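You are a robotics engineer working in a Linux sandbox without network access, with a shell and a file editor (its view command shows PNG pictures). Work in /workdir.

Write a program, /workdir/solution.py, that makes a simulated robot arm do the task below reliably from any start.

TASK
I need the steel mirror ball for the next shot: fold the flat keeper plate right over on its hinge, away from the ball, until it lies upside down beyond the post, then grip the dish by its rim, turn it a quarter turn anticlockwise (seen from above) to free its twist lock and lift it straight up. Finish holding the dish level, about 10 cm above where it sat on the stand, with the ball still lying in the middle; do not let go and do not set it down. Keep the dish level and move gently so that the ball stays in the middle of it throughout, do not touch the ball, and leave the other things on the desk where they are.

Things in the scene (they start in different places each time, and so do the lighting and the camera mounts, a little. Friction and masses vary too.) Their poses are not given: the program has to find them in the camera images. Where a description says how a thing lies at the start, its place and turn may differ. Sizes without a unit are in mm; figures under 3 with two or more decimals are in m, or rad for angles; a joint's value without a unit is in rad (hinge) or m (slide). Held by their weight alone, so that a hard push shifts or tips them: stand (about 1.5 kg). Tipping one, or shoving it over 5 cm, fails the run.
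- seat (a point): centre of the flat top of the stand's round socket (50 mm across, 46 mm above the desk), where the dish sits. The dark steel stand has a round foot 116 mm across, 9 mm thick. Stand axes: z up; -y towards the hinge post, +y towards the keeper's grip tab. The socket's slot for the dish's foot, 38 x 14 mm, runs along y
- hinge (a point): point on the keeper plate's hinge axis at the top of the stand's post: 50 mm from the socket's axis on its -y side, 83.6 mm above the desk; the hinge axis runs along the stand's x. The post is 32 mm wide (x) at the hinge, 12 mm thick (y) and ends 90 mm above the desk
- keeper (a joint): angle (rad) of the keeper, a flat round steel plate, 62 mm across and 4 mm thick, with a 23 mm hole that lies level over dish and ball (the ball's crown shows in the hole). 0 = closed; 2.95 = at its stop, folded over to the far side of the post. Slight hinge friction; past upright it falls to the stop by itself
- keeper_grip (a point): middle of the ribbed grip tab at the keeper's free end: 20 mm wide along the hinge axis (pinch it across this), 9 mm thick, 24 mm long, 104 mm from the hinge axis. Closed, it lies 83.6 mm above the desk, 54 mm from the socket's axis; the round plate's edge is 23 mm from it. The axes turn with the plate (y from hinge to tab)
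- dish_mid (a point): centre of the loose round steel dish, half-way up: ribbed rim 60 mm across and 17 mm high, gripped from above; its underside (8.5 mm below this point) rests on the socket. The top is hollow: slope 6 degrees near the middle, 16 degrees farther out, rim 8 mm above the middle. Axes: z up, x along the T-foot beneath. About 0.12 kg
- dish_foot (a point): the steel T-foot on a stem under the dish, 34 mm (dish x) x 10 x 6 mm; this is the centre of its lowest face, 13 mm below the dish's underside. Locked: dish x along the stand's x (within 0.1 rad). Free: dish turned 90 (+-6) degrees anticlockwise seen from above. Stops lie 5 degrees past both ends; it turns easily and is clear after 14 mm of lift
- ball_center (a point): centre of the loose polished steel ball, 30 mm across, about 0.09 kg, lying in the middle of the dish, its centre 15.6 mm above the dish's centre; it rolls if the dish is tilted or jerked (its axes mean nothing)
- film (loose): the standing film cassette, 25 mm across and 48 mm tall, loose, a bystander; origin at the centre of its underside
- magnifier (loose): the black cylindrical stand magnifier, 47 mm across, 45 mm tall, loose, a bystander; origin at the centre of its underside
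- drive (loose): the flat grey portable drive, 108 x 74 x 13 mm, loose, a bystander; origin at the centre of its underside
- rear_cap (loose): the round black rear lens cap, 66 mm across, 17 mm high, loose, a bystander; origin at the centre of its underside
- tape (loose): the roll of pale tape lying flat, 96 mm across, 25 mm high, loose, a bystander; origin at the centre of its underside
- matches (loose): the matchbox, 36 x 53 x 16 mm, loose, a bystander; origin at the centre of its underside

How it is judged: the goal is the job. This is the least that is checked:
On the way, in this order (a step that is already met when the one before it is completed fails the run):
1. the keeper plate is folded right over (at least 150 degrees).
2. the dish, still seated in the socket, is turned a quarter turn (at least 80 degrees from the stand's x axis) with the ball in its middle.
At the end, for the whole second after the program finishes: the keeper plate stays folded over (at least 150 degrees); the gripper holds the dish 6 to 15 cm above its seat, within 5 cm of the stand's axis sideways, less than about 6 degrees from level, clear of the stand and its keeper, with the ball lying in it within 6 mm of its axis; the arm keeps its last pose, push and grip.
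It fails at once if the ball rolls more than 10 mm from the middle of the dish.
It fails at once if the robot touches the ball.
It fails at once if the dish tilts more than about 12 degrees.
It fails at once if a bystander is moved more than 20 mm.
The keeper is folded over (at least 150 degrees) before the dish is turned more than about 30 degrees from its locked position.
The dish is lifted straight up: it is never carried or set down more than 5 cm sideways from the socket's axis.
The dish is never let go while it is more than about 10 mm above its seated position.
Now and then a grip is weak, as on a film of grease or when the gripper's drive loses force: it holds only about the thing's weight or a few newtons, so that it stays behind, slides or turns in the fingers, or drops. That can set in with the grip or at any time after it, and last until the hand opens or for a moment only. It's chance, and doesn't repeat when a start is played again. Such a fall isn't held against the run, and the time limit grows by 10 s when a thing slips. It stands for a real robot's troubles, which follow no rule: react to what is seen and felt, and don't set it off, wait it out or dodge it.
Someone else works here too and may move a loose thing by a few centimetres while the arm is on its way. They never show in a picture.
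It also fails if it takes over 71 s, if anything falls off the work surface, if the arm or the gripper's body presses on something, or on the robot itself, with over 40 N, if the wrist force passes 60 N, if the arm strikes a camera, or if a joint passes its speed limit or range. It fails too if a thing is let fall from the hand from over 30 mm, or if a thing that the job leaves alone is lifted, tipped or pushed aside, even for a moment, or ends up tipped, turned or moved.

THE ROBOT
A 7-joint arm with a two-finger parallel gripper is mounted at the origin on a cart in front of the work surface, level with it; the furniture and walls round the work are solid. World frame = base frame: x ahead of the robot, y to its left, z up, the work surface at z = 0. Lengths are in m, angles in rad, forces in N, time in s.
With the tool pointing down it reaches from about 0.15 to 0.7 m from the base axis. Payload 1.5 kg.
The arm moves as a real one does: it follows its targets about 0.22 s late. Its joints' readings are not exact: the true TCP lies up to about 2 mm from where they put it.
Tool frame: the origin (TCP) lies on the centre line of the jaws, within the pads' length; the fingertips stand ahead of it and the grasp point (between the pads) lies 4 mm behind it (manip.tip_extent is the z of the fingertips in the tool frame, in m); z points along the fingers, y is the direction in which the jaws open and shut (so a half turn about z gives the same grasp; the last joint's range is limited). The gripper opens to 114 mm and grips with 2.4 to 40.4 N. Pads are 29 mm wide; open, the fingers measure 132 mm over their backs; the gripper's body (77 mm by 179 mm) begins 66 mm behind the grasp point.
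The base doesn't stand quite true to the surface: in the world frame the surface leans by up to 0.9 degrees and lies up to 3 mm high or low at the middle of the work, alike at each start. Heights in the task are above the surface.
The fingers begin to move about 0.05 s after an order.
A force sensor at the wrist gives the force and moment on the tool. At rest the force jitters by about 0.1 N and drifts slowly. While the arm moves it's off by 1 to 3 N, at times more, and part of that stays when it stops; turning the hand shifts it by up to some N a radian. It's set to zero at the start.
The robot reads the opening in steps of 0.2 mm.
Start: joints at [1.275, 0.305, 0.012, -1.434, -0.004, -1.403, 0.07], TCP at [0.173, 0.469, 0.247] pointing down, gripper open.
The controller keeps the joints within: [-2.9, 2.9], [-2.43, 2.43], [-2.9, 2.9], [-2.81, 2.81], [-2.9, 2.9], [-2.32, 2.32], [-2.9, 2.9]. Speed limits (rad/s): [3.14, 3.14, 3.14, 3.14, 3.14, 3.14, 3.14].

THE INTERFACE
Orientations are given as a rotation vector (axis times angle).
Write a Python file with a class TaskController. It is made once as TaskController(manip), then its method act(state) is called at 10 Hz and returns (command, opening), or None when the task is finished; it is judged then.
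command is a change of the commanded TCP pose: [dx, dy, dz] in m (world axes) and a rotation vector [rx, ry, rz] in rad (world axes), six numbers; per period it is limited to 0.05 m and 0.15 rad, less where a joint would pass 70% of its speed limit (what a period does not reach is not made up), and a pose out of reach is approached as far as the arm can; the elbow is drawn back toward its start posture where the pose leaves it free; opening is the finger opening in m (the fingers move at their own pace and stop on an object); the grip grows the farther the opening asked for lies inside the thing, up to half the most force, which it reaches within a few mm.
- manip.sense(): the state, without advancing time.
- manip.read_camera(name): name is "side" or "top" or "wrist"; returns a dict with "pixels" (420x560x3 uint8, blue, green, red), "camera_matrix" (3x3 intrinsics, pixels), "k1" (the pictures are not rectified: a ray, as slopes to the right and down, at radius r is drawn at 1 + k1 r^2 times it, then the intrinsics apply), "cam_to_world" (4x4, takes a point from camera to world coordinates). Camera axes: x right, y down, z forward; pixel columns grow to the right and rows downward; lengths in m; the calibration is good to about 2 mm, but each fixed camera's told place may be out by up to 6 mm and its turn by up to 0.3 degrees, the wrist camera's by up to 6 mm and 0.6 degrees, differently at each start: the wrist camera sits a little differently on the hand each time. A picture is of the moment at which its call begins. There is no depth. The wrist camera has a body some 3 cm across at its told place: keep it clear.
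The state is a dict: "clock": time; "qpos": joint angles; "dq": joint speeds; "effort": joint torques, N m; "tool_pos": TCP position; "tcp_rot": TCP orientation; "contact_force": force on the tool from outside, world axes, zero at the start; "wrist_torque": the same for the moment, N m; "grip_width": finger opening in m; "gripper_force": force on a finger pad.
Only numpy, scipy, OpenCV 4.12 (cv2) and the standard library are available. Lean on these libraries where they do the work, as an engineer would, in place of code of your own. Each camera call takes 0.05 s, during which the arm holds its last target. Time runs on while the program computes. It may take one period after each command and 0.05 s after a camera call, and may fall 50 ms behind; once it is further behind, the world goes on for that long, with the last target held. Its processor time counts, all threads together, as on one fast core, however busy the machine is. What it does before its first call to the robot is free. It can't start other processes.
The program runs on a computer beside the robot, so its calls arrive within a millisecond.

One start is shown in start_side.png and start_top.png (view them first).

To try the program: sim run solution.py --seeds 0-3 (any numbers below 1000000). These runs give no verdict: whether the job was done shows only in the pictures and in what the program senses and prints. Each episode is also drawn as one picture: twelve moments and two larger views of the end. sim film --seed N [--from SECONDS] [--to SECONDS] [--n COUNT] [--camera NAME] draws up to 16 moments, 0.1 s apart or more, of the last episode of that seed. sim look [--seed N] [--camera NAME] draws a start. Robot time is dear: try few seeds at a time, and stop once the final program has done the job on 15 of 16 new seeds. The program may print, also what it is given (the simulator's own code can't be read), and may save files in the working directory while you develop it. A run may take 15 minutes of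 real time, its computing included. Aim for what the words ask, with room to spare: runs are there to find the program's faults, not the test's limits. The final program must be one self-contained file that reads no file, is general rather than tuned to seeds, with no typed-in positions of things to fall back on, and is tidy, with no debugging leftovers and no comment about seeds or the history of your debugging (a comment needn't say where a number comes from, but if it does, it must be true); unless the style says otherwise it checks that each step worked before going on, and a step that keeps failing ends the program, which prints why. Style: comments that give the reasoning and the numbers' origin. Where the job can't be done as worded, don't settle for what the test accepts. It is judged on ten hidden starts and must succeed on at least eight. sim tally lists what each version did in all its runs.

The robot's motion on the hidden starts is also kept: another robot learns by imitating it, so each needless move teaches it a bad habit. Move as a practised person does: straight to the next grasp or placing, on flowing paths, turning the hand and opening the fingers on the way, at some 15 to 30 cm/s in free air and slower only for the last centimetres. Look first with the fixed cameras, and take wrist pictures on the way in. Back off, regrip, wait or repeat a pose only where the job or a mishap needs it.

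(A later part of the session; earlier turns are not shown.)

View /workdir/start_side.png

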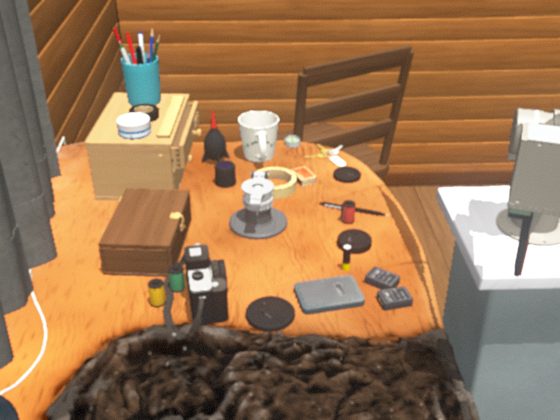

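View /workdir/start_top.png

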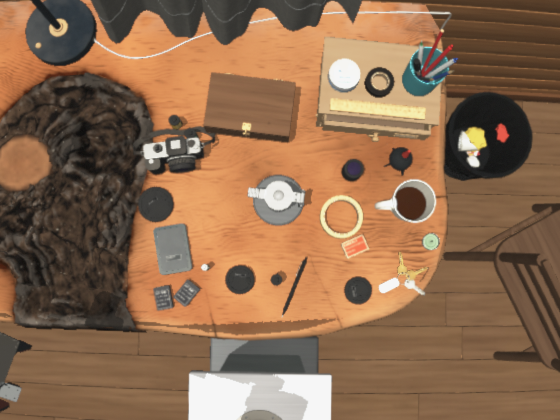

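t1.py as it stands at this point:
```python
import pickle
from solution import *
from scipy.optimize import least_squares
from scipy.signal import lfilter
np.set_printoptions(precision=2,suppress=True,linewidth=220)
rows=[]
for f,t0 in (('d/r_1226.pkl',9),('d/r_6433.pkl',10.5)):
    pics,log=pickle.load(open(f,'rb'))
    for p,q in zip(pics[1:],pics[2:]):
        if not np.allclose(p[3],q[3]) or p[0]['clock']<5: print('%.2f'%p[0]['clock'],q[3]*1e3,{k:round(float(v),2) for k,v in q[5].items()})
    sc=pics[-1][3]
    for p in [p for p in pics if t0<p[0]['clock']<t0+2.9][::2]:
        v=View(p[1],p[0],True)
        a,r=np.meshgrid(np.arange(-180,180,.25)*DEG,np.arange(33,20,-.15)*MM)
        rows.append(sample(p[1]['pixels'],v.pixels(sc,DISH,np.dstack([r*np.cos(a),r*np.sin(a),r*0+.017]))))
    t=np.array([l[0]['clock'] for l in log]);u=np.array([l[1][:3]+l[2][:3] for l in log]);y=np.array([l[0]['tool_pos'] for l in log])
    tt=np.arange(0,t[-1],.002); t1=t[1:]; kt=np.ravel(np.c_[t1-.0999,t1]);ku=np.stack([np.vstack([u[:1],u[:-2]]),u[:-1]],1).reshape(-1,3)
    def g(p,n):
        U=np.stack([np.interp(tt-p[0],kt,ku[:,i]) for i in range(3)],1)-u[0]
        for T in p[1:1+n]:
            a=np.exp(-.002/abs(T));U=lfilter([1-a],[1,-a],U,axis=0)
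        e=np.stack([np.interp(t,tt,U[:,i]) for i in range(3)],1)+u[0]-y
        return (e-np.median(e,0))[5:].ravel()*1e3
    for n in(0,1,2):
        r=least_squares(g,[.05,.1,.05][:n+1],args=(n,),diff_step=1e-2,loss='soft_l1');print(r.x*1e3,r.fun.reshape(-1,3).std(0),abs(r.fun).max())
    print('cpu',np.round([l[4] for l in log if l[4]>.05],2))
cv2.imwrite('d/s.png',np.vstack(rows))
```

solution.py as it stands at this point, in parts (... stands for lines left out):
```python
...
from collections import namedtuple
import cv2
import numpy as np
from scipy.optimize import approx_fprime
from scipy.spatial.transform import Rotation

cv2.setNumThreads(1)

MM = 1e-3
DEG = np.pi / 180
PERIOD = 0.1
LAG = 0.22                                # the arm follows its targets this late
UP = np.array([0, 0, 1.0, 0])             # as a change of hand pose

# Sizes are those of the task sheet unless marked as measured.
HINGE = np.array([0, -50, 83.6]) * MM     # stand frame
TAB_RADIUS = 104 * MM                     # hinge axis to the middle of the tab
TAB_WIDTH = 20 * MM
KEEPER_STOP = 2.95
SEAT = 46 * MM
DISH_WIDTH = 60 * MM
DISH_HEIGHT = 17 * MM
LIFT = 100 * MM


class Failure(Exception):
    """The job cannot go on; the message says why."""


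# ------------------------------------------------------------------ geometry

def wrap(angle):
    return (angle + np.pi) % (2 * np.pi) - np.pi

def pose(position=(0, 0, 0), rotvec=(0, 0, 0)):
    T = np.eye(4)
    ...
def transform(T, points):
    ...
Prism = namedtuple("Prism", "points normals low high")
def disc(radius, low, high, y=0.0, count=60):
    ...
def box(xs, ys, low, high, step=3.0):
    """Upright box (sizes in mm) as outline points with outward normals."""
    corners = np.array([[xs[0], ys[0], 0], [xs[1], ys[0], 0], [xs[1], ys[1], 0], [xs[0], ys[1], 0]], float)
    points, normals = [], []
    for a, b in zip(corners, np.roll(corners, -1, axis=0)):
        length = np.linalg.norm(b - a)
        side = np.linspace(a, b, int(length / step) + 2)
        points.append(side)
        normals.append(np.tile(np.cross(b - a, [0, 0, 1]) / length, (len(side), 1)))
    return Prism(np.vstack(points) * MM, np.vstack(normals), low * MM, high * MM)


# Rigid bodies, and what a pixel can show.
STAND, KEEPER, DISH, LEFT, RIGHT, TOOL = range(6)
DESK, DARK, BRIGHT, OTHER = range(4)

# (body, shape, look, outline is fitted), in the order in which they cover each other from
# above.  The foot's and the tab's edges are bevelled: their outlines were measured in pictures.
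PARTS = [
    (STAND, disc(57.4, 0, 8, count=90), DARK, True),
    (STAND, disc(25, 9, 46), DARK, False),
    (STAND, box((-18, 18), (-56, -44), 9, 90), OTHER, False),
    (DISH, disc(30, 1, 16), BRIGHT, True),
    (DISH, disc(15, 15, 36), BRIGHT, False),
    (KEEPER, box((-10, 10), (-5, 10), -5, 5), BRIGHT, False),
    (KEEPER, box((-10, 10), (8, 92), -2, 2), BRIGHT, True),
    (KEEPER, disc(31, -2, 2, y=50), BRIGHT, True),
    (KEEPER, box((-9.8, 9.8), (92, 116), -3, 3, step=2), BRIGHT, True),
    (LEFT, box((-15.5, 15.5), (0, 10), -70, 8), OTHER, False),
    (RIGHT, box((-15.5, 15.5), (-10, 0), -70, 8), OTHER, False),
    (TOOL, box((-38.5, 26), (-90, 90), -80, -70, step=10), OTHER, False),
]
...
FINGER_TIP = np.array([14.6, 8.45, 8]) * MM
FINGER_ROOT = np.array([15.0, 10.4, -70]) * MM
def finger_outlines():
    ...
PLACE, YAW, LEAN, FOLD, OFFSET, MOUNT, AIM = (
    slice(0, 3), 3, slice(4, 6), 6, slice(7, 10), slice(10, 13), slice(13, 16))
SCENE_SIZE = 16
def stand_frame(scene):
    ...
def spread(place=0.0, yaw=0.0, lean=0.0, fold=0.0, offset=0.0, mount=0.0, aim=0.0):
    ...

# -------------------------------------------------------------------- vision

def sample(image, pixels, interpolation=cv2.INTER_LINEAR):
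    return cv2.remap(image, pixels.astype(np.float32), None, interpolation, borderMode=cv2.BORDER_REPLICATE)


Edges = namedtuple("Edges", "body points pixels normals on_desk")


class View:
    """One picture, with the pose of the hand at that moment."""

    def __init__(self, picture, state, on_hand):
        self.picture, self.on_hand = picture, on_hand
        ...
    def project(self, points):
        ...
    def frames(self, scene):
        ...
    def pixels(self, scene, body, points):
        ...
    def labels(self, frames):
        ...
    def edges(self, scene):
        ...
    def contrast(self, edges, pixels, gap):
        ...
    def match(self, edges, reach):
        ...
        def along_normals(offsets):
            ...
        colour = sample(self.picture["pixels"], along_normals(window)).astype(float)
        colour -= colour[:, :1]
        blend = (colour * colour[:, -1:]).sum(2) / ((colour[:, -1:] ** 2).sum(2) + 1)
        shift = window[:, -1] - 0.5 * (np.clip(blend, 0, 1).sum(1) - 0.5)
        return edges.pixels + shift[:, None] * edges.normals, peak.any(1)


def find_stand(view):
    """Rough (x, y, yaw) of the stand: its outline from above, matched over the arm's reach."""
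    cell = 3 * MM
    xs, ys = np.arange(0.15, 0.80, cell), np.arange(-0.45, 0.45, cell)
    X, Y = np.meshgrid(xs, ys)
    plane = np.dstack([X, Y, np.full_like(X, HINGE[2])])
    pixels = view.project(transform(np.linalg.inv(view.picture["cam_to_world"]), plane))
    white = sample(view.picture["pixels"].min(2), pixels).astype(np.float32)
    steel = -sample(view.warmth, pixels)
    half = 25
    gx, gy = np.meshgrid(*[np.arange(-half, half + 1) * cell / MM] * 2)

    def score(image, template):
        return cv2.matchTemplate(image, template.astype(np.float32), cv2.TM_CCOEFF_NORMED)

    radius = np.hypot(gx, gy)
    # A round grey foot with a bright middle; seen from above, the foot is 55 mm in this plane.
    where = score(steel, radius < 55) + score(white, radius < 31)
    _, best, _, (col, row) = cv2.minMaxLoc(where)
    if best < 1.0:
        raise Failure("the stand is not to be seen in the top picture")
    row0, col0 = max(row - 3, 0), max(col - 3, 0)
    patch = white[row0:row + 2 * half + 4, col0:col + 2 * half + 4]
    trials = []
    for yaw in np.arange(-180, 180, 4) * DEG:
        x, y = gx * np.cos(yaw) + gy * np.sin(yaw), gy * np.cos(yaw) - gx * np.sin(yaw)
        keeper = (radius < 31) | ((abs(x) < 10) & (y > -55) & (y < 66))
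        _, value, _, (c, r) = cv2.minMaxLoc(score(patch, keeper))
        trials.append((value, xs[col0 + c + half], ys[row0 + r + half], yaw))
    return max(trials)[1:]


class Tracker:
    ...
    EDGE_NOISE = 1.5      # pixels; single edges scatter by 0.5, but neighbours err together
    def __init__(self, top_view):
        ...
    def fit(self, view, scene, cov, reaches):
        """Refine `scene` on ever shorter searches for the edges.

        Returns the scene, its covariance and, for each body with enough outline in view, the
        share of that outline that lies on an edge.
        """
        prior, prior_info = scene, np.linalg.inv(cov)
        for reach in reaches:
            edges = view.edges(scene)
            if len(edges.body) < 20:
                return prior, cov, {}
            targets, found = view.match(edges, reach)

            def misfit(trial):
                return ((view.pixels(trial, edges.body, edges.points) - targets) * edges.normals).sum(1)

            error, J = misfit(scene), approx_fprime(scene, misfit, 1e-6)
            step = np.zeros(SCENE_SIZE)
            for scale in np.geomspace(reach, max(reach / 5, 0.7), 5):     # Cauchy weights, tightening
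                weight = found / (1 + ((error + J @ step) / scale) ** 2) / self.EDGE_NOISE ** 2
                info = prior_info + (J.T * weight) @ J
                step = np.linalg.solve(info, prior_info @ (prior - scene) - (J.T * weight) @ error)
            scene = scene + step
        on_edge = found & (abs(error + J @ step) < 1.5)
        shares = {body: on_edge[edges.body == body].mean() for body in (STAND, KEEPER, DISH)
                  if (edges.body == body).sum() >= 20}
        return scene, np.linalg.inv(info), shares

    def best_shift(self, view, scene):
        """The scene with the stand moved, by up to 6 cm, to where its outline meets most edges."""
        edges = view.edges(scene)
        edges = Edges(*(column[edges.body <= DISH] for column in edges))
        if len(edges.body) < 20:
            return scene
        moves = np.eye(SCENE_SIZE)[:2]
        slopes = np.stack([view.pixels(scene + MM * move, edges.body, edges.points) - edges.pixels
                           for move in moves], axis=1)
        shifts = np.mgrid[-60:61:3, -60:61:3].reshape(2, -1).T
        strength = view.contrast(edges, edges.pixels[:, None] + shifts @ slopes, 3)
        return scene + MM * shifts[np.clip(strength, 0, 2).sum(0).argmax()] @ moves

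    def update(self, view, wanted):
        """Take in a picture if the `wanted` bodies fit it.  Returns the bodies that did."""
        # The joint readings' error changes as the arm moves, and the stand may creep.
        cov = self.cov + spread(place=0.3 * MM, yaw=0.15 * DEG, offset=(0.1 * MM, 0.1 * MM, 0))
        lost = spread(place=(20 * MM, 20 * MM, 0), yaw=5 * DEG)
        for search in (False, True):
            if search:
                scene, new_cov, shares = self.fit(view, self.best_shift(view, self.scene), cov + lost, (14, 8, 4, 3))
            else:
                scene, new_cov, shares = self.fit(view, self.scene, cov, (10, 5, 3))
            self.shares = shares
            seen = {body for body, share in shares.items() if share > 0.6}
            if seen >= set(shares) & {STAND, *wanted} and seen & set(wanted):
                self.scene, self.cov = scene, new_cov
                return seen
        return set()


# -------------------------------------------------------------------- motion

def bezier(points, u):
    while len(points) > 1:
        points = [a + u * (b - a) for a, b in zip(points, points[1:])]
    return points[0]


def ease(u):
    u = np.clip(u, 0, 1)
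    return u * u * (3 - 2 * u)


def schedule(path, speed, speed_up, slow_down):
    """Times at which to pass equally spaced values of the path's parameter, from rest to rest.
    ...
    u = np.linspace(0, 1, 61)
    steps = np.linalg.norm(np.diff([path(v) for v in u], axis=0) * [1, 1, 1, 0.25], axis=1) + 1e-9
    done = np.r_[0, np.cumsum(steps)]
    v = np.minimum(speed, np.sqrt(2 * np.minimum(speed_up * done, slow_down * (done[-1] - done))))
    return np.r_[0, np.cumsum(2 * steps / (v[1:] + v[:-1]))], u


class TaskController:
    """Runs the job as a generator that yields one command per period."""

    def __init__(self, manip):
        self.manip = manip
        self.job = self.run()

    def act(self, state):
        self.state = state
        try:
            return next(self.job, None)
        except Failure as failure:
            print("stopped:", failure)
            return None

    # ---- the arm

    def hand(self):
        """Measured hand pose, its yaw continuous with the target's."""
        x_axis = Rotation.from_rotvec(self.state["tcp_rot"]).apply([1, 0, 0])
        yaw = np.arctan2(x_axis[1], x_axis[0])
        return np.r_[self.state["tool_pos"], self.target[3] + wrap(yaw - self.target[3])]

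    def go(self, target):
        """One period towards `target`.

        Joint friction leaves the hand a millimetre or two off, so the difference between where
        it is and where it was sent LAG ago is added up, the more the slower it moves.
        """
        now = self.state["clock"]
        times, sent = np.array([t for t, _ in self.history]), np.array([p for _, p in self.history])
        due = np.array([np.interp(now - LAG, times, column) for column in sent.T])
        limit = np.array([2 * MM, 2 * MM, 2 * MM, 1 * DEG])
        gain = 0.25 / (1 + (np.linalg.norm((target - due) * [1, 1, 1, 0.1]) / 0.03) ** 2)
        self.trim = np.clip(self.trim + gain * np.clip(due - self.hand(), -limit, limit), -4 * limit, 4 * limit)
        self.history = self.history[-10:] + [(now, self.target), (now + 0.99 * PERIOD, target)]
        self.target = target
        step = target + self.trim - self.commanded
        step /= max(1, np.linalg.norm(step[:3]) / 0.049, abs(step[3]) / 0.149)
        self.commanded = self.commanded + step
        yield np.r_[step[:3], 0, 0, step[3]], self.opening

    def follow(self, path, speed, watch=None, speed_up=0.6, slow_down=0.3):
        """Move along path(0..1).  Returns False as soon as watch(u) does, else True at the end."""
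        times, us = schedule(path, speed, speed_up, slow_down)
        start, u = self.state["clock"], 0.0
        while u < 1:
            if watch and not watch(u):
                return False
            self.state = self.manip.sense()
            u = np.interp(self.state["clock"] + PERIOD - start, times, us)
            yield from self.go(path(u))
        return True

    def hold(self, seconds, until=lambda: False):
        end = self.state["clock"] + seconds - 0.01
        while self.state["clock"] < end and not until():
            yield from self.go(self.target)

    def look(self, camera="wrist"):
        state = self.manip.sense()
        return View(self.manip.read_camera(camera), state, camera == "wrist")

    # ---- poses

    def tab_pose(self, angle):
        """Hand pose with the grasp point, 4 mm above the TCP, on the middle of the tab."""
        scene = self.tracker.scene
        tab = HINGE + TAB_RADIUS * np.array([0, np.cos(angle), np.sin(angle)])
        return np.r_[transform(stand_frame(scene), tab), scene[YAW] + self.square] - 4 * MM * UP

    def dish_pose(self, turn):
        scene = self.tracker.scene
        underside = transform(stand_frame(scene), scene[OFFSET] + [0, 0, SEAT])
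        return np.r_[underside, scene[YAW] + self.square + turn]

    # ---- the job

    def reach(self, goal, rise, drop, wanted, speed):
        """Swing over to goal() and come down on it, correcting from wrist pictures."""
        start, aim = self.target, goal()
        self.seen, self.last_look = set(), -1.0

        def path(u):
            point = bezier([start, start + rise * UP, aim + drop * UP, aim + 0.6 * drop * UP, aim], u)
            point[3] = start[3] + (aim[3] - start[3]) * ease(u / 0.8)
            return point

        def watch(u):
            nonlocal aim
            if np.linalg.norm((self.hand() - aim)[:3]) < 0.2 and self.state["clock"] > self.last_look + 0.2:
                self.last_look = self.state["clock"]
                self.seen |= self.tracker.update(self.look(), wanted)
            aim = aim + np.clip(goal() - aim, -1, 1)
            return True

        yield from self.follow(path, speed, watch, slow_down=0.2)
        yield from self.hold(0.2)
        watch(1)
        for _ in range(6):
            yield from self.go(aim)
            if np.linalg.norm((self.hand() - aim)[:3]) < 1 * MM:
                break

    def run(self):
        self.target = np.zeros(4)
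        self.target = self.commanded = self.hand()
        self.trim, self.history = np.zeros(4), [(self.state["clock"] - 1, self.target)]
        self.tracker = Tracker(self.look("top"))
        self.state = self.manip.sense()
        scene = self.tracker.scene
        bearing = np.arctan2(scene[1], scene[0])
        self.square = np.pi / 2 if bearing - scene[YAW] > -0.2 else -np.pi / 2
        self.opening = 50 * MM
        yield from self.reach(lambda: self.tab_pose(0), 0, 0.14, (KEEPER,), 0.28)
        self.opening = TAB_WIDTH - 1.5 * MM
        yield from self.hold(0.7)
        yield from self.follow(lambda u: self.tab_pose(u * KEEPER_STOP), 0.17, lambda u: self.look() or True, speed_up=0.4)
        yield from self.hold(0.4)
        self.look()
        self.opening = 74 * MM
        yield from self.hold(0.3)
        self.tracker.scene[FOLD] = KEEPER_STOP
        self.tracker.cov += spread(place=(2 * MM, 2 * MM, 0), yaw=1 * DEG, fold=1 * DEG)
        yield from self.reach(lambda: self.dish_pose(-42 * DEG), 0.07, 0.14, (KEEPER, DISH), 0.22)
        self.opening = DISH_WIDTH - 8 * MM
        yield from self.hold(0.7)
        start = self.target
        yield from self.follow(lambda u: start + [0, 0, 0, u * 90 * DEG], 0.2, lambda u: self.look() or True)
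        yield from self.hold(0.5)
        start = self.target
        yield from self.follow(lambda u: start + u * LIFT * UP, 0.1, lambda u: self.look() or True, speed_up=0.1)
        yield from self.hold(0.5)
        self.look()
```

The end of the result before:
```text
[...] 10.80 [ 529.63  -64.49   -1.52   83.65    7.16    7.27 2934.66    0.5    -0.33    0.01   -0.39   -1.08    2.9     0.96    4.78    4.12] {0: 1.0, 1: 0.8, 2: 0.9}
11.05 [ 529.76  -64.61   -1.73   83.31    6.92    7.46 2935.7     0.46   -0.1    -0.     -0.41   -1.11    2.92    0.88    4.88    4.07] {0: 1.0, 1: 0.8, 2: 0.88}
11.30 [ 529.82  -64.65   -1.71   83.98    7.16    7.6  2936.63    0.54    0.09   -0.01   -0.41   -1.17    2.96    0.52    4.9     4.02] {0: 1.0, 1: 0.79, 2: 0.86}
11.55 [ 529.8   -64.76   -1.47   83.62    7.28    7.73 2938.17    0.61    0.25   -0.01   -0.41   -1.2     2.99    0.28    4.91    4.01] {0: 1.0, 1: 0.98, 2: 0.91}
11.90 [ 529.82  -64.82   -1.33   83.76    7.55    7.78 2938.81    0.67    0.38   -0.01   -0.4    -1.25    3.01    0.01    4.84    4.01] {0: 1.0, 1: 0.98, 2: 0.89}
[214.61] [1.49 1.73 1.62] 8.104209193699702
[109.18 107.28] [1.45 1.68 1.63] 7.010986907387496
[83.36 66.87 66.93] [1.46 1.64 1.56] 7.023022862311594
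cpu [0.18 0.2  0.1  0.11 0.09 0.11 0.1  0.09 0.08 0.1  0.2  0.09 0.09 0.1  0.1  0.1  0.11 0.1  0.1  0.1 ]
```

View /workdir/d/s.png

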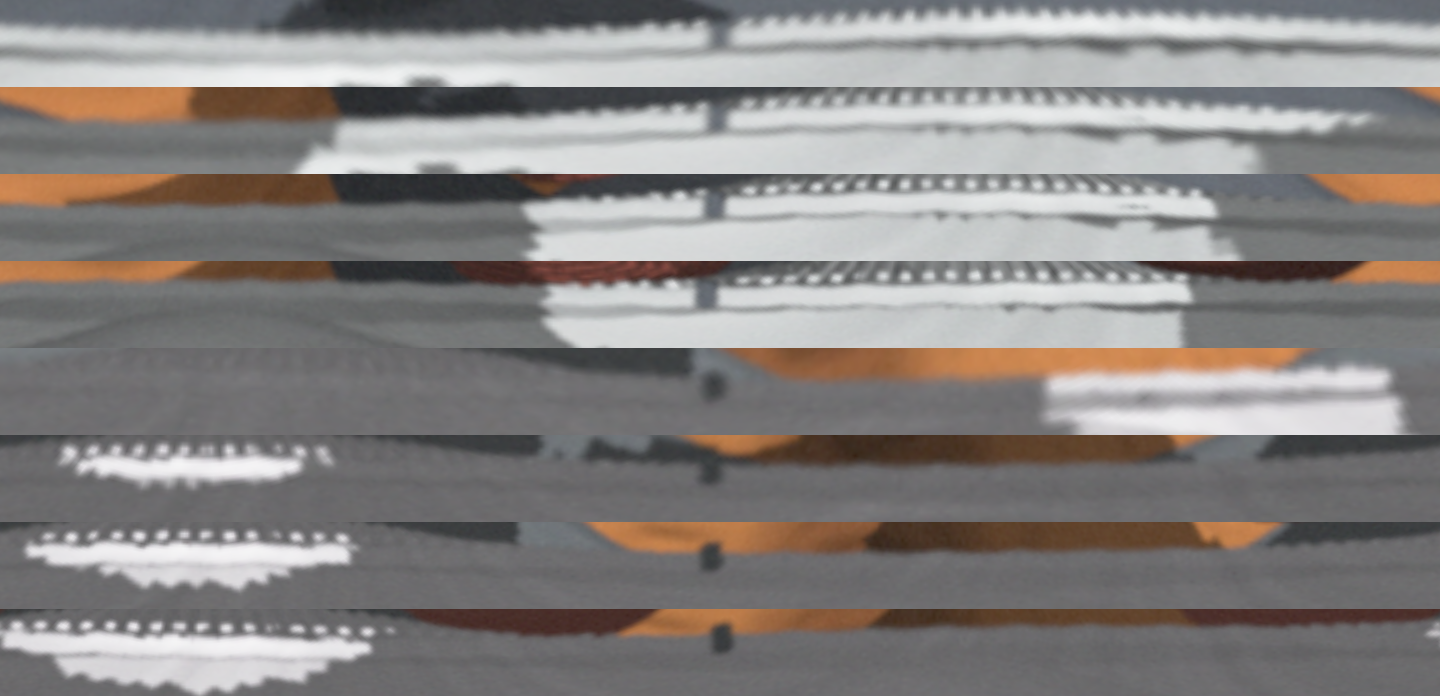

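```bash
cd /workdir; cat > t2.py <<'E'
import pickle
from solution import *
import solution as S
np.set_printoptions(precision=2,suppress=True,linewidth=220)
A=[];B=[]
for f,t0,t1 in (('d/r_1226.pkl',8.8,10.6),('d/r_6433.pkl',10.5,12)):
    pics,log=pickle.load(open(f,'rb')); sc=pics[-1][3]
    for p in [p for p in pics if t0<p[0]['clock']<t1]:
        v=View(p[1],p[0],True); e=v.edges(sc); e=Edges(*(c[e.body==DISH] for c in e)); tg,ok=v.match(e,4)
        err=((tg-e.pixels)*e.normals).sum(1)
        rad=e.points*[1,1,0];rad/=np.linalg.norm(rad,axis=1)[:,None]
        d=lambda dp:((v.pixels(sc,DISH,e.points+dp*MM)-e.pixels)*e.normals).sum(1)
        low=e.points[:,2]<.008; dz=d(np.array([0,0,1.]))
        A.append(np.c_[d(rad),dz*low,dz*~low,d(np.array([1.,0,0]))*(t0>10),d(np.array([0,1.,0]))*(t0>10),d(np.array([1.,0,0]))*(t0<10),d(np.array([0,1.,0]))*(t0<10)][ok]);B.append(err[ok])
        print(p[0]['clock'],len(err),ok.sum(),np.round(err[ok],1)[::2],low[ok][::2]*1)
from scipy.optimize import least_squares
A=np.vstack(A);B=np.concatenate(B);r=least_squares(lambda x:np.r_[A@x-B,x[3:]*5],np.zeros(7),loss='cauchy',f_scale=.5);print(r.x,np.median(abs(r.fun)))
E
python3 t2.py
```

```text
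8.9 60 59 [-0.3 -0.   0.7  1.1  1.5  1.5  1.4  1.7  1.4  1.5  1.5  1.3  1.   0.5  0.4 -0.2 -0.8 -1.1 -2.  -2.4 -2.3 -2.4 -2.9 -3.  -3.3 -2.8 -2.  -1.6 -1.1 -0.9] [0 0 0 0 0 0 0 0 0 0 0 0 0 0 0 0 0 0 0 0 0 0 0 0 0 0 0 0 0 0]
9.15 52 52 [-0.7 -0.9 -1.5 -0.6  0.6  0.7  1.3  1.6  1.8  1.5  1.4  1.3  0.7  0.2 -0.2 -0.6 -1.2 -1.3 -1.9 -2.1 -2.3 -2.4 -2.3 -1.5 -1.5 -0.4] [0 1 1 1 1 1 1 1 1 0 0 0 0 0 0 0 0 0 0 0 0 0 0 0 0 0]
9.4 41 41 [ 0.3 -0.8 -0.8 -2.7  0.2 -0.3 -0.2 -0.2 -0.1  0.6  0.7  0.6 -0.  -0.6 -1.1 -1.4 -1.8 -1.3 -0.4 -0.2 -1.9] [1 1 1 1 1 1 1 1 1 1 1 0 0 0 0 0 0 0 0 0 1]
9.65 46 45 [-0.8 -1.1 -0.7  0.4  0.1  0.2  0.3 -0.3 -0.2 -3.1 -0.7  0.6 -0.4 -0.5  1.  -2.1 -2.3 -2.  -2.1 -1.9 -0.3  0.3 -1.9] [1 1 1 1 1 1 1 1 1 1 1 0 0 0 0 0 0 0 0 0 0 0 1]
9.9 37 32 [-1.8 -0.8 -0.   0.3 -0.2 -0.2  0.4 -0.2 -0.2 -2.9 -0.6 -0.2 -2.  -2.  -0.9 -0. ] [1 1 1 1 1 1 1 1 1 1 1 0 0 0 0 1]
10.15 31 28 [ 0.  -0.5 -0.8  0.2 -0.6 -0.3  0.1 -0.2 -0.5 -0.1  0.1  0.7 -0.5  0.6] [1 1 1 1 1 1 1 1 1 1 1 0 0 1]
10.5 28 25 [-0.5 -0.5 -0.8 -0.1 -0.7 -0.6  0.  -0.2 -0.4  0.3  0.7  1.5  0.1] [1 1 1 1 1 1 1 1 1 1 1 0 1]
10.55 30 24 [ 0.3  0.   0.   0.5  0.8  2.5  0.1  0.1 -0.5 -1.1 -0.8 -1.3] [0 0 0 0 0 1 1 1 1 1 1 0]
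10.8 51 46 [ 1.1 -1.2 -0.6 -1.3 -0.6 -0.9 -1.2  0.2 -0.3  0.6  0.8  0.4 -0.1 -0.1 -0.2 -0.5 -0.5 -0.8 -0.7 -0.9 -0.5 -0.9 -1.6] [0 0 0 0 0 0 0 0 0 0 1 1 1 1 1 1 1 1 1 1 0 0 0]
11.05 57 53 [ 1.7 -1.5 -1.3 -0.8 -1.2 -1.  -0.9 -1.1 -0.8 -0.6  0.1  0.5  0.9  0.2 -0.2 -0.3 -0.8 -0.6 -0.4 -0.6 -0.6 -0.7 -0.3 -0.2 -0.1 -1.4 -1.6] [0 0 0 0 0 0 0 0 0 0 0 0 1 1 1 1 1 1 1 1 1 1 1 1 0 0 0]
11.3 43 39 [ 0.4 -1.2 -0.5 -1.9  0.2  0.7  0.8 -1.7 -0.  -0.3 -0.6 -0.3 -0.4 -0.7 -0.5 -0.7 -0.2 -0.1 -0.2 -1.6] [0 0 0 0 0 0 1 1 1 1 1 1 1 1 1 1 1 1 0 0]
11.55 35 32 [-1.  -0.5  0.4  1.1  0.5 -0.1 -0.6 -0.5 -0.3 -0.8 -0.5 -0.6 -0.8 -0.4  0.1  0. ] [0 0 0 0 1 1 1 1 1 1 1 1 1 1 1 0]
11.9 27 24 [ 1.4  0.4 -0.4 -0.3 -0.7 -0.4 -0.5 -1.3 -0.6 -0.6 -0.1  0.4] [1 1 1 1 1 1 1 1 1 1 1 1]
[-0.29  2.97  0.47 -0.71 -0.64  0.33  1.13] 0.33504284532367856
```

```bash
cd /workdir; python3 - <<'E'
s=open('solution.py').read()
def rep(a,b):
    global s
    assert s.count(a)==1,a
    s=s.replace(a,b)
rep('''LAG = 0.22                                # the arm follows its targets this late
''','''DELAY = SMOOTHING = 0.11                  # the arm's 0.22 s lag, split as fitted to logged moves
START_TCP = (0.173, 0.469, 0.247)         # where the arm is commanded to be at the start
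''')
rep('''LIFT = 100 * MM


class Failure(Exception):
    """The job cannot go on; the message says why."""
''','''BALL_RADIUS = 15 * MM
BALL_HEIGHT = 24.1 * MM                   # its centre, above the dish's underside
LIFT = 100 * MM
TICK = np.array([27.6, 17.3]) * MM        # measured radius and height of the rim's mark at dish +x

# The keeper is let go 3.5 degrees (6 mm) short of its stop.  Pressed into the stop it would
# lever the stand over, as the tab is then 94 mm beyond the foot.
RELEASE_ANGLE = KEEPER_STOP - 3.5 * DEG
PINCH = 7.0                               # N; bears the tab's 1 N, yet lets it pivot freely
TAB_OPENING = 44 * MM
DISH_OPENING = 72 * MM
# The jaws grip 43 degrees before the stand's x and end 47 past it, so that neither finger has
# to pass the post.  The start gets the wider berth, as the fingers are open there.
GRIP_TURN = -43 * DEG
ATTEMPTS = 5


class Failure(Exception):
    """The job cannot go on; the message says why."""


class Setback(Exception):
    """A step did not work; the hand holds nothing and the step can be tried again."""
''')
rep('''# above.  The foot's and the tab's edges are bevelled: their outlines were measured in pictures.''','''# above.  Foot, dish and tab are bevelled, so their outlines were adjusted to fit pictures.''')
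rep('''    (STAND, box((-18''','''    (STAND, disc(22, 45, 46), BRIGHT, False),
    (STAND, box((-18''')
rep("disc(30, 1, 16)","disc(29.6, 3, 16)")
rep('''Edges = namedtuple("Edges", "body points pixels normals on_desk")
''','''class Edges(namedtuple("Edges", "body points pixels normals on_desk")):
    """Outline points, each in its body's frame, with where and against what they should show."""

    def only(self, *bodies):
        return Edges(*(column[np.isin(self.body, bodies)] for column in self))
''')
rep('''

def find_stand(view):''','''
    def dish_angle(self, scene, low, high):
        """The dish's turn from the stand's x, read off the dark tick on its rim; None if unseen."""
        angles = np.arange(low - 5 * DEG, high + 5 * DEG, 0.25 * DEG)
        a, r = np.meshgrid(angles, TICK[0] + np.linspace(-0.7, 0.7, 5) * MM)
        pixels = self.pixels(scene, DISH, np.dstack([r * np.cos(a), r * np.sin(a), np.full_like(a, TICK[1])]))
        shows = (sample(self.labels(self.frames(scene)), pixels, cv2.INTER_NEAREST) == BRIGHT).all(0)
        light = cv2.blur(sample(self.light, pixels), (9, 1))
        # The tick is 4.5 degrees wide and crosses the rim: darker than both sides at every radius.
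        flank = 18
        dip = (np.minimum(light[:, :-2 * flank], light[:, 2 * flank:]) - light[:, flank:-flank]).min(0)
        dip *= shows[flank:-flank]
        if dip.max() < 0.15:
            return None
        near = (abs(np.arange(len(dip)) - dip.argmax()) < flank) * np.maximum(dip, 0)
        return np.average(angles[flank:-flank], weights=near)

    def dish_sag(self, scene):
        """How far the dish lies below its place in `scene`; None if its outline is not found."""
        edges = self.edges(scene).only(DISH)
        if len(edges.body) < 10:
            return None
        sags = np.arange(-5, 25, 0.25) * MM
        pixels = self.pixels(scene, DISH, edges.points[:, None] - sags[:, None] * UP[:3])
        strength = self.contrast(edges, pixels, 1.5)
        best = np.tanh(np.maximum(strength, 0) / 2).sum(0).argmax()
        return sags[best] if (strength[:, best] > 1).mean() > 0.5 else None

    def ball_offset(self, scene):
        """Distance of the ball from the dish's axis; None if its outline is not found."""
        shifts = np.mgrid[-12:12.1:0.5, -12:12.1:0.5].reshape(2, -1).T * MM
        centres = transform(self.frames(scene)[DISH], np.c_[shifts, np.full(len(shifts), BALL_HEIGHT)])
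        sight = centres.mean(0) / np.linalg.norm(centres.mean(0))
        ring = Rotation.align_vectors(sight, UP[:3])[0].apply(disc(1, 0, 0).normals)
        inner, outer = (sample(cv2.blur(self.light, (3, 3)), self.project(centres[:, None] + radius * ring))
                        for radius in (BALL_RADIUS - 0.8 * MM, BALL_RADIUS + 0.8 * MM))
        # The ball is darker at its limb than the dish; capping keeps shadows' edges from winning.
        score = np.clip((outer - inner) / 0.04, -0.5, 1).mean(1)
        self.dbg = score.max()
        return np.linalg.norm(shifts[score.argmax()]) if score.max() > 0.3 else None


def find_stand(view):''')
rep('''        edges = view.edges(scene)
        edges = Edges(*(column[edges.body <= DISH] for column in edges))
''','''        edges = view.edges(scene).only(STAND, KEEPER, DISH)
''')
a=s.index("    def update(self, view, wanted)");b=s.index("# -------------------------------------------------------------------- motion")
s=s[:a]+'''    def update(self, view, wanted):
        """Take in a picture if the foot and the `wanted` body fit it.  Returns the bodies that fit."""
        # The joint readings' error changes as the arm moves, and the stand may creep.
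        cov = self.cov + spread(place=0.3 * MM, yaw=0.15 * DEG, offset=(0.1 * MM, 0.1 * MM, 0))
        for moved in (False, True):
            if moved:
                cov = cov + spread(place=(20 * MM, 20 * MM, 0), yaw=8 * DEG)
                scene, new_cov, shares = self.fit(view, self.best_shift(view, self.scene), cov, (16, 10, 5, 3))
            else:
                scene, new_cov, shares = self.fit(view, self.scene, cov, (10, 5, 3))
            self.shares = shares
            seen = {body for body, share in shares.items() if share > 0.55}
            if seen >= {STAND, wanted}:
                self.scene, self.cov = scene, new_cov
                return seen
            if not shares.keys() >= {STAND, wanted}:      # out of view, so not worth a search
                break
        return set()

    def assume_fold(self, angle):
        """Take the keeper to lie near `angle`; moving it may have nudged the stand and the dish."""
        self.scene[FOLD] = angle
        self.cov[FOLD] = self.cov[:, FOLD] = 0
        self.cov += spread(place=(1.5 * MM, 1.5 * MM, 0), yaw=1 * DEG, offset=(0.7 * MM, 0.7 * MM, 0),
                           fold=(1 if angle in (0, KEEPER_STOP) else 10) * DEG)


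'''+s[b:]
a=s.index("class TaskController")
s=s[:a]+'''class TaskController:
    """Runs the job as a generator that yields one command per period."""

    def __init__(self, manip):
        self.manip = manip
        self.job = self.run()

    def act(self, state):
        self.state = state
        try:
            return next(self.job, None)
        except Failure as failure:
            print("stopped:", failure)
            return None

    # ---- the arm

    def hand(self):
        """Measured hand pose, its yaw continuous with the target's."""
        x_axis = Rotation.from_rotvec(self.state["tcp_rot"]).apply([1, 0, 0])
        yaw = np.arctan2(x_axis[1], x_axis[0])
        return np.r_[self.state["tool_pos"], self.target[3] + wrap(yaw - self.target[3])]

    def gripping(self):
        return self.state["gripper_force"] > 1.0

    def due(self):
        """Where the targets sent so far should have brought the hand by now."""
        times, sent = (np.array(column) for column in zip(*self.history))
        ago = np.arange(0.01, 0.6, 0.02)
        past = [np.interp(self.state["clock"] - DELAY - ago, times, column) for column in sent.T]
        return np.average(past, axis=1, weights=np.exp(-ago / SMOOTHING))

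    def go(self, target):
        """One period towards `target`.

        Joint friction leaves the hand a millimetre or two off, which is trimmed out as it slows
        down.  Not while it grips, though: against a contact the trim would only build up force.
        """
        due, now = self.due(), self.state["clock"]
        if not self.gripping():
            limit = np.array([2 * MM, 2 * MM, 2 * MM, 1 * DEG])
            gain = 0.2 / (1 + (np.linalg.norm((target - due) * [1, 1, 1, 0.1]) / 0.02) ** 2)
            self.trim = np.clip(self.trim + gain * np.clip(due - self.hand(), -limit, limit), -2 * limit, 2 * limit)
        step = target + self.trim - self.commanded
        step /= max(1, np.linalg.norm(step[:3]) / 0.049, abs(step[3]) / 0.149)
        self.commanded = self.commanded + step
        self.history = self.history[-20:] + [(now, self.target), (now + 0.99 * PERIOD, target)]
        self.target = target
        yield np.r_[step[:3], 0, 0, step[3]], self.opening

    def follow(self, path, speed, stop=lambda: False, speed_up=0.6, slow_down=0.4):
        """Move along path(0..1), asking stop() every period.  Returns whether the end was reached."""
        times, us = schedule(path, speed, speed_up, slow_down)
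        start, u = self.state["clock"], 0.0
        while u < 1:
            if stop():
                return False
            u = np.interp(self.state["clock"] + PERIOD - start, times, us)
            yield from self.go(path(u))
        return True

    def line(self, goal, speed, **options):
        start = self.target
        return (yield from self.follow(lambda u: start + u * (goal - start), speed, **options))

    def wait(self, done, seconds):
        """Keep the target until done(), for `seconds` at most.  Returns whether it came true."""
        end = self.state["clock"] + seconds - 0.01
        while not done():
            if self.state["clock"] > end:
                return False
            yield from self.go(self.target)
        return True

    def look(self, camera="wrist"):
        view = View(self.manip.read_camera(camera), self.state, camera == "wrist")
        self.state = self.manip.sense()
        return view

    def release(self, opening):
        self.opening = opening
        yield from self.wait(lambda: self.state["grip_width"] > opening - 3 * MM, 0.6)

    # ---- hand poses

    def arc_pose(self, angle):
        """Hand pose with the grasp point, 4 mm above the TCP, on the tab at keeper angle `angle`.

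        The arc hangs on the closed plate's centre, which the pictures fix best; the stand's
        lean, which they fix poorly, is too slight to matter here.
        """
        scene = self.tracker.scene
        centre = transform(stand_frame(scene), HINGE * [0, 0, 1])
        tab = HINGE * [0, 1, 0] + TAB_RADIUS * np.array([0, np.cos(angle), np.sin(angle)])
        return np.r_[transform(pose(centre, (0, 0, scene[YAW])), tab), scene[YAW] + self.square] - 4 * MM * UP

    def dish_pose(self, angle):
        """Hand pose for the seated dish turned by `angle`; the pads span the rim's full height."""
        scene = self.tracker.scene
        underside = transform(stand_frame(scene), scene[OFFSET] + [0, 0, SEAT])
        return np.r_[underside, scene[YAW] + self.square + GRIP_TURN + angle]

    # ---- the steps

    def reach(self, goal, body, rise, drop, speed, on_picture=lambda view, seen: None):
        """Swing over to goal() and come straight down on it, correcting from wrist pictures.

        `rise` and `drop` shape the curve at its start and its end.  The hand goes no lower than
        4 cm above the goal unless `body` has been seen there.
        """
        start, aim = self.target, goal()
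        sighted, next_look = False, 0.0

        def path(u):
            point = bezier([start, start + rise * UP, aim + drop * UP, aim + 0.6 * drop * UP, aim], u)
            point[3] = start[3] + (aim[3] - start[3]) * ease(u / 0.8)
            return point

        def unsafe():
            nonlocal aim, sighted, next_look
            if np.linalg.norm((self.hand() - aim)[:3]) < 0.22 and self.state["clock"] >= next_look:
                next_look = self.state["clock"] + 0.2
                view = self.look()
                seen = self.tracker.update(view, body)
                sighted = sighted or bool(seen)
                on_picture(view, seen)
            change = goal() - aim
            aim = aim + change / max(1, np.linalg.norm(change[:3]) / 0.012)
            close = np.linalg.norm((self.target - aim)[:3]) < 0.04
            return close and (not sighted or np.linalg.norm(change[:2]) > 0.008)

        if not (yield from self.follow(path, speed, unsafe, slow_down=0.25)):
            self.lost = True
            raise Setback(f"the {'keeper' if body == KEEPER else 'dish'} is not where it was expected")
        # The fingers take 0.3 s to arrive, in which the hand settles its last millimetres.
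        yield from self.wait(lambda: np.linalg.norm((self.hand() - aim)[:3]) < 4 * MM, 0.8)

    def survey(self):
        """After a mishap, find how the keeper lies: from here if possible, else from above."""
        def found():
            view = self.look()
            before = self.tracker.scene.copy(), self.tracker.cov.copy()
            # It falls to either end, unless the hinge's friction holds it about upright.
            ends = (0, KEEPER_STOP) if before[0][FOLD] < np.pi / 2 else (KEEPER_STOP, 0)
            for angle in (*ends, 80 * DEG, 100 * DEG):
                self.tracker.assume_fold(angle)
                if self.tracker.update(view, KEEPER):
                    return True
                self.tracker.scene, self.tracker.cov = before[0].copy(), before[1].copy()
            return False

        yield from self.wait(lambda: np.linalg.norm((self.hand() - self.target)[:3]) < 5 * MM, 0.5)
        if not found():
            start, above = self.target, self.arc_pose(np.pi / 2) + 0.05 * UP
            corner = np.r_[start[:2], above[2], start[3]]
            yield from self.follow(lambda u: bezier([start, corner, corner, above], u), 0.2)
            yield from self.wait(lambda: np.linalg.norm((self.hand() - above)[:3]) < 5 * MM, 0.5)
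            if not found():
                raise Setback("the stand is not to be seen from the wrist")
        self.lost = False

    def fold_keeper(self):
        self.opening = TAB_OPENING
        away = np.linalg.norm((self.target - self.arc_pose(self.tracker.scene[FOLD]))[:2])
        yield from self.reach(lambda: self.arc_pose(self.tracker.scene[FOLD]), KEEPER,
                              rise=0.0 if away > 0.25 else min(away, 0.06), drop=min(1.5 * away, 0.14), speed=0.28)

        def dropped():
            """Regulates the pinch; true once the fingers have closed past the tab."""
            if self.state["grip_width"] < TAB_WIDTH + 1 * MM:
                self.opening = np.clip(self.opening + (self.state["gripper_force"] - PINCH) * 0.015 * MM,
                                       TAB_WIDTH - 1.5 * MM, TAB_WIDTH + 0.5 * MM)
            return self.state["grip_width"] < TAB_WIDTH - 0.4 * MM and not self.gripping()

        first = self.tracker.scene[FOLD]
        self.opening = TAB_WIDTH - 0.5 * MM
        held = yield from self.wait(lambda: dropped() or self.gripping(), 1.0)
        held = held and (yield from self.follow(
            lambda u: self.arc_pose(first + u * (RELEASE_ANGLE - first)), 0.18, dropped, speed_up=0.4))
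        if held:
            yield from self.wait(lambda: dropped() or self.hand()[2] < self.target[2] + 3 * MM, 0.5)
        if not held:
            yield from self.release(TAB_OPENING)
            self.lost = True
            raise Setback("the tab slipped out of the fingers")
        self.opening = DISH_OPENING
        yield from self.wait(lambda: self.state["grip_width"] > TAB_WIDTH + 1 * MM, 0.5)
        self.tracker.assume_fold(KEEPER_STOP)

    def grip_dish(self):
        """Come down round the dish and close on its rim, noting from the tick how it is turned."""
        readings, keeper_seen = [], False

        def on_picture(view, seen):
            nonlocal keeper_seen
            keeper_seen = keeper_seen or KEEPER in seen
            if seen:
                readings.append(view.dish_angle(self.tracker.scene, self.turned - 10 * DEG, self.turned + 10 * DEG))

        self.opening = DISH_OPENING
        away = np.linalg.norm((self.target - self.dish_pose(0))[:2])
        # A dish still in its lock is gripped the same way whatever its few degrees of play.
        angle = np.clip(self.turned, 0, 90 * DEG)
        yield from self.reach(lambda: self.dish_pose(angle), DISH, rise=min(away, 0.07),
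                              drop=min(2 * away, 0.14), speed=0.22 if away > 0.02 else 0.12, on_picture=on_picture)
        if away > 0.1 and not keeper_seen:
            self.lost = True
            raise Setback("the keeper is not seen lying open")
        readings = [reading for reading in readings if reading is not None]
        if readings:
            self.turned = np.median(readings[-3:])
        self.opening = DISH_WIDTH - 4 * MM        # far enough in for the full grip
        yield from self.wait(self.gripping, 0.8)
        if not self.gripping() or abs(self.state["grip_width"] - DISH_WIDTH) > 3 * MM:
            yield from self.release(DISH_OPENING)
            raise Setback("the fingers did not close on the rim")

    def turn_dish(self):
        """Turn the dish to the middle of its free range.  Returns a picture of it there."""
        goal = self.target.copy()
        goal[3] = self.hand()[3] + 90 * DEG - self.turned
        torque = self.state["wrist_torque"][2]
        # It turns easily; 0.25 N m means a stop, and not much more would spin the stand.
        if not (yield from self.line(goal, 0.3, stop=lambda: abs(self.state["wrist_torque"][2] - torque) > 0.25)):
            yield from self.go(np.r_[goal[:3], self.hand()[3]])
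        yield from self.wait(lambda: abs(self.hand()[3] - self.target[3]) < 2 * DEG, 0.6)
        to_come, short = self.target[3] - self.hand()[3], goal[3] - self.target[3]
        view = self.look()
        # It has been centred between the pads, so look for the tick about the hand's axis.
        reading = view.dish_angle(self.carried(view, 0), self.turned - 10 * DEG, 100 * DEG)
        self.turned = 90 * DEG - short if reading is None else reading + to_come
        if abs(self.turned - 90 * DEG) > 4 * DEG:
            yield from self.release(DISH_OPENING)
            raise Setback(f"the dish stands at {self.turned / DEG:.0f} degrees instead of 90")
        return view

    def carried(self, view, sag):
        """The scene with the dish in the hand, `sag` lower than it was gripped."""
        scene = self.tracker.scene.copy()
        underside = view.tool[:3, 3] - sag * UP[:3]
        scene[OFFSET] = transform(np.linalg.inv(stand_frame(scene)), underside) - [0, 0, SEAT]
        return scene

    def lift_dish(self, view):
        """Lift straight up, watching in every period that the dish comes along."""
        seat = self.target
        sag = accepted = initial = view.dish_sag(self.carried(view, 0)) or 0.0
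        height = 0.0

        def measure():
            nonlocal view, sag, height
            view = self.look()
            more = view.dish_sag(self.carried(view, sag))
            self.dbg = more
            sag += more or 0.0
            height = view.tool[2, 3] - seat[2] - (sag - initial)

        def jammed():
            return self.state["contact_force"][2] < -9        # dish and ball weigh 2 N, the stand 15

        def trouble():
            measure()
            return sag - accepted > 4 * MM or jammed() or not self.gripping()

        while True:
            top = seat + (LIFT + sag - initial) * UP
            # At most 0.3 m/s^2; the ball only rolls up the 6 degree slope at 1 m/s^2 sideways.
            if (yield from self.line(top, 0.12, stop=trouble, speed_up=0.15, slow_down=0.3)):
                if not (yield from self.wait(trouble, 0.4)):
                    return view.ball_offset(self.carried(view, sag))
            if jammed() or height < 6 * MM or not self.gripping():
                break
            # It slid in the air.  If it has caught again with enough of the rim in the pads,
            # carrying on is safer than threading its foot back into the slot.
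            before = sag
            yield from self.go(self.target)
            measure()
            if sag - before > 1 * MM or sag - initial > 12 * MM:
                break
            accepted = sag

        why = "the dish is still locked" if jammed() else "the dish slipped in the fingers"

        def down():
            measure()
            return height < 2 * MM or self.state["contact_force"][2] > 6 or not self.gripping()

        if jammed():
            yield from self.go(seat)
        elif height >= 6 * MM and self.gripping():
            if (yield from self.line(seat + (sag - initial) * UP, 0.15, stop=down)):
                yield from self.wait(down, 0.6)
            yield from self.go(np.r_[seat[:2], self.hand()[2], seat[3]])
            measure()
            if height > 8 * MM and self.gripping():
                raise Failure("the dish slips and cannot be put back in its socket, so it is kept in the hand")
        self.opening = DISH_OPENING
        yield from self.go(np.r_[seat[:2], self.hand()[2], seat[3]])
        yield from self.release(DISH_OPENING)
        raise Setback(why)

    def run(self):
        self.target = np.zeros(4)
        self.target = self.commanded = np.r_[START_TCP, self.hand()[3]]
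        self.trim, self.history = np.zeros(4), [(self.state["clock"] - 1, self.target)]
        self.tracker = Tracker(self.look("top"))
        self.turned, self.lost = 0.0, False

        # The jaws lie along the hinge with the hand turned either way by a right angle.  The last
        # joint stands at about (bearing of the hand - its yaw): take the way that needs least
        # turning now, unless the end of the twist would come within 0.25 rad of the joint's limit.
        x, y, yaw = self.tracker.scene[[0, 1, YAW]]
        last_joint = wrap(np.arctan2(y, x) - yaw) - (90 + 90) * DEG - GRIP_TURN
        self.square = 90 * DEG if last_joint > -2.65 else -90 * DEG

        for _ in range(ATTEMPTS):
            try:
                if self.lost:
                    yield from self.survey()
                if self.tracker.scene[FOLD] < 155 * DEG:
                    yield from self.fold_keeper()
                yield from self.grip_dish()
                view = yield from self.turn_dish()
                ball = yield from self.lift_dish(view)
            except Setback as setback:
                print(f"{self.state['clock']:.1f} s: {setback}")
                continue
            if ball is None or ball > 6 * MM:
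                raise Failure("the dish is lifted, but the ball is not seen in its middle")
            print(f"done: holding the dish, the ball {ball / MM:.1f} mm from its middle")
            return
        raise Failure(f"still no success after {ATTEMPTS} attempts")
'''
open('solution.py','w').write(s)
E
cat > t3.py <<'E'
import pickle,sys,time
from solution import *
np.set_printoptions(precision=2,suppress=True,linewidth=220)
for f,t0 in (('d/r_1226.pkl',11.8),('d/r_6433.pkl',13.3)):
    pics,log=pickle.load(open(f,'rb')); c=TaskController(None); c.tracker=type('T',(),{'scene':pics[-1][3]})
    for p in [p for p in pics if t0<p[0]['clock']][::2]:
        v=View(p[1],p[0],True); t=time.time()
        a=v.dish_angle(c.carried(v,0),-10*DEG,100*DEG); 
        sg=[v.dish_sag(c.carried(v,s*MM)) for s in (0,-6,-15)]; b=v.ball_offset(c.carried(v,0))
        print('%.2f'%p[0]['clock'],a and round(a/DEG,1),[s and round(float(s)*1e3,1) for s in sg],b and round(b*1e3,1),round(v.dbg,2),len(v.edges(c.carried(v,0)).only(DISH).body),round(time.time()-t,3))
E
python3 t3.py
```

```text
11.85 -1.9 [3.3, 9.0, 18.2] 0.0 0.8 20 0.103
12.15 -0.8 [3.5, 9.0, 17.5] 0.0 0.81 20 0.087
12.45 7.7 [3.5, 9.5, 18.2] 0.5 0.75 19 0.108
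12.75 20.8 [3.5, 9.2, 17.8] 0.5 0.68 19 0.101
13.05 34.6 [3.5, 9.0, 17.8] 0.5 0.68 20 0.098
13.35 49.0 [4.0, 9.8, 18.5] 0.0 0.66 19 0.105
13.65 62.9 [4.2, 10.0, 18.5] 0.0 0.69 19 0.115
13.95 76.3 [3.5, 9.0, 17.8] 0.0 0.73 20 0.119
14.25 85.4 [4.2, 10.0, 18.8] 0.0 0.69 19 0.124
15.05 88.5 [3.3, 8.8, 17.8] 0.5 0.68 20 0.102
15.35 88.3 [3.8, 9.0, 18.0] 0.5 0.72 20 0.119
15.65 88.2 [4.2, 9.5, None] 0.5 0.72 20 0.092
15.95 88.3 [-5.0, None, None] 0.0 0.69 11 0.09
16.25 88.4 [None, None, None] 0.0 0.65 8 0.082
16.55 88.3 [None, None, None] 0.0 0.7 8 0.08
13.40 None [1.0, 7.2, 16.8] 0.5 0.41 20 0.087
13.70 None [2.3, 8.2, 17.0] 0.5 0.44 19 0.102
14.00 None [2.5, 8.2, 17.0] 0.5 0.44 16 0.088
14.30 None [3.8, 7.8, 16.5] 0.5 0.43 12 0.087
14.60 None [2.3, 8.0, 17.0] 0.5 0.43 13 0.107
14.90 None [1.8, 8.0, 17.2] 0.5 0.43 17 0.098
15.20 None [1.0, 7.0, 16.5] 0.7 0.49 19 0.073
15.50 None [1.0, 7.0, 16.2] 0.5 0.47 19 0.083
16.30 None [0.8, 7.0, 16.0] 0.5 0.5 20 0.107
16.60 None [1.0, 7.0, 16.5] 0.0 0.48 20 0.096
16.90 None [0.5, 6.8, 16.8] 0.0 0.49 20 0.089
17.20 None [2.3, 6.2, None] 0.0 0.5 20 0.078
17.50 None [3.0, None, None] 0.0 0.51 10 0.097
17.80 None [1.5, None, None] 0.0 0.48 11 0.088
18.60 None [2.0, 8.0, None] 0.0 0.52 12 0.075
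```

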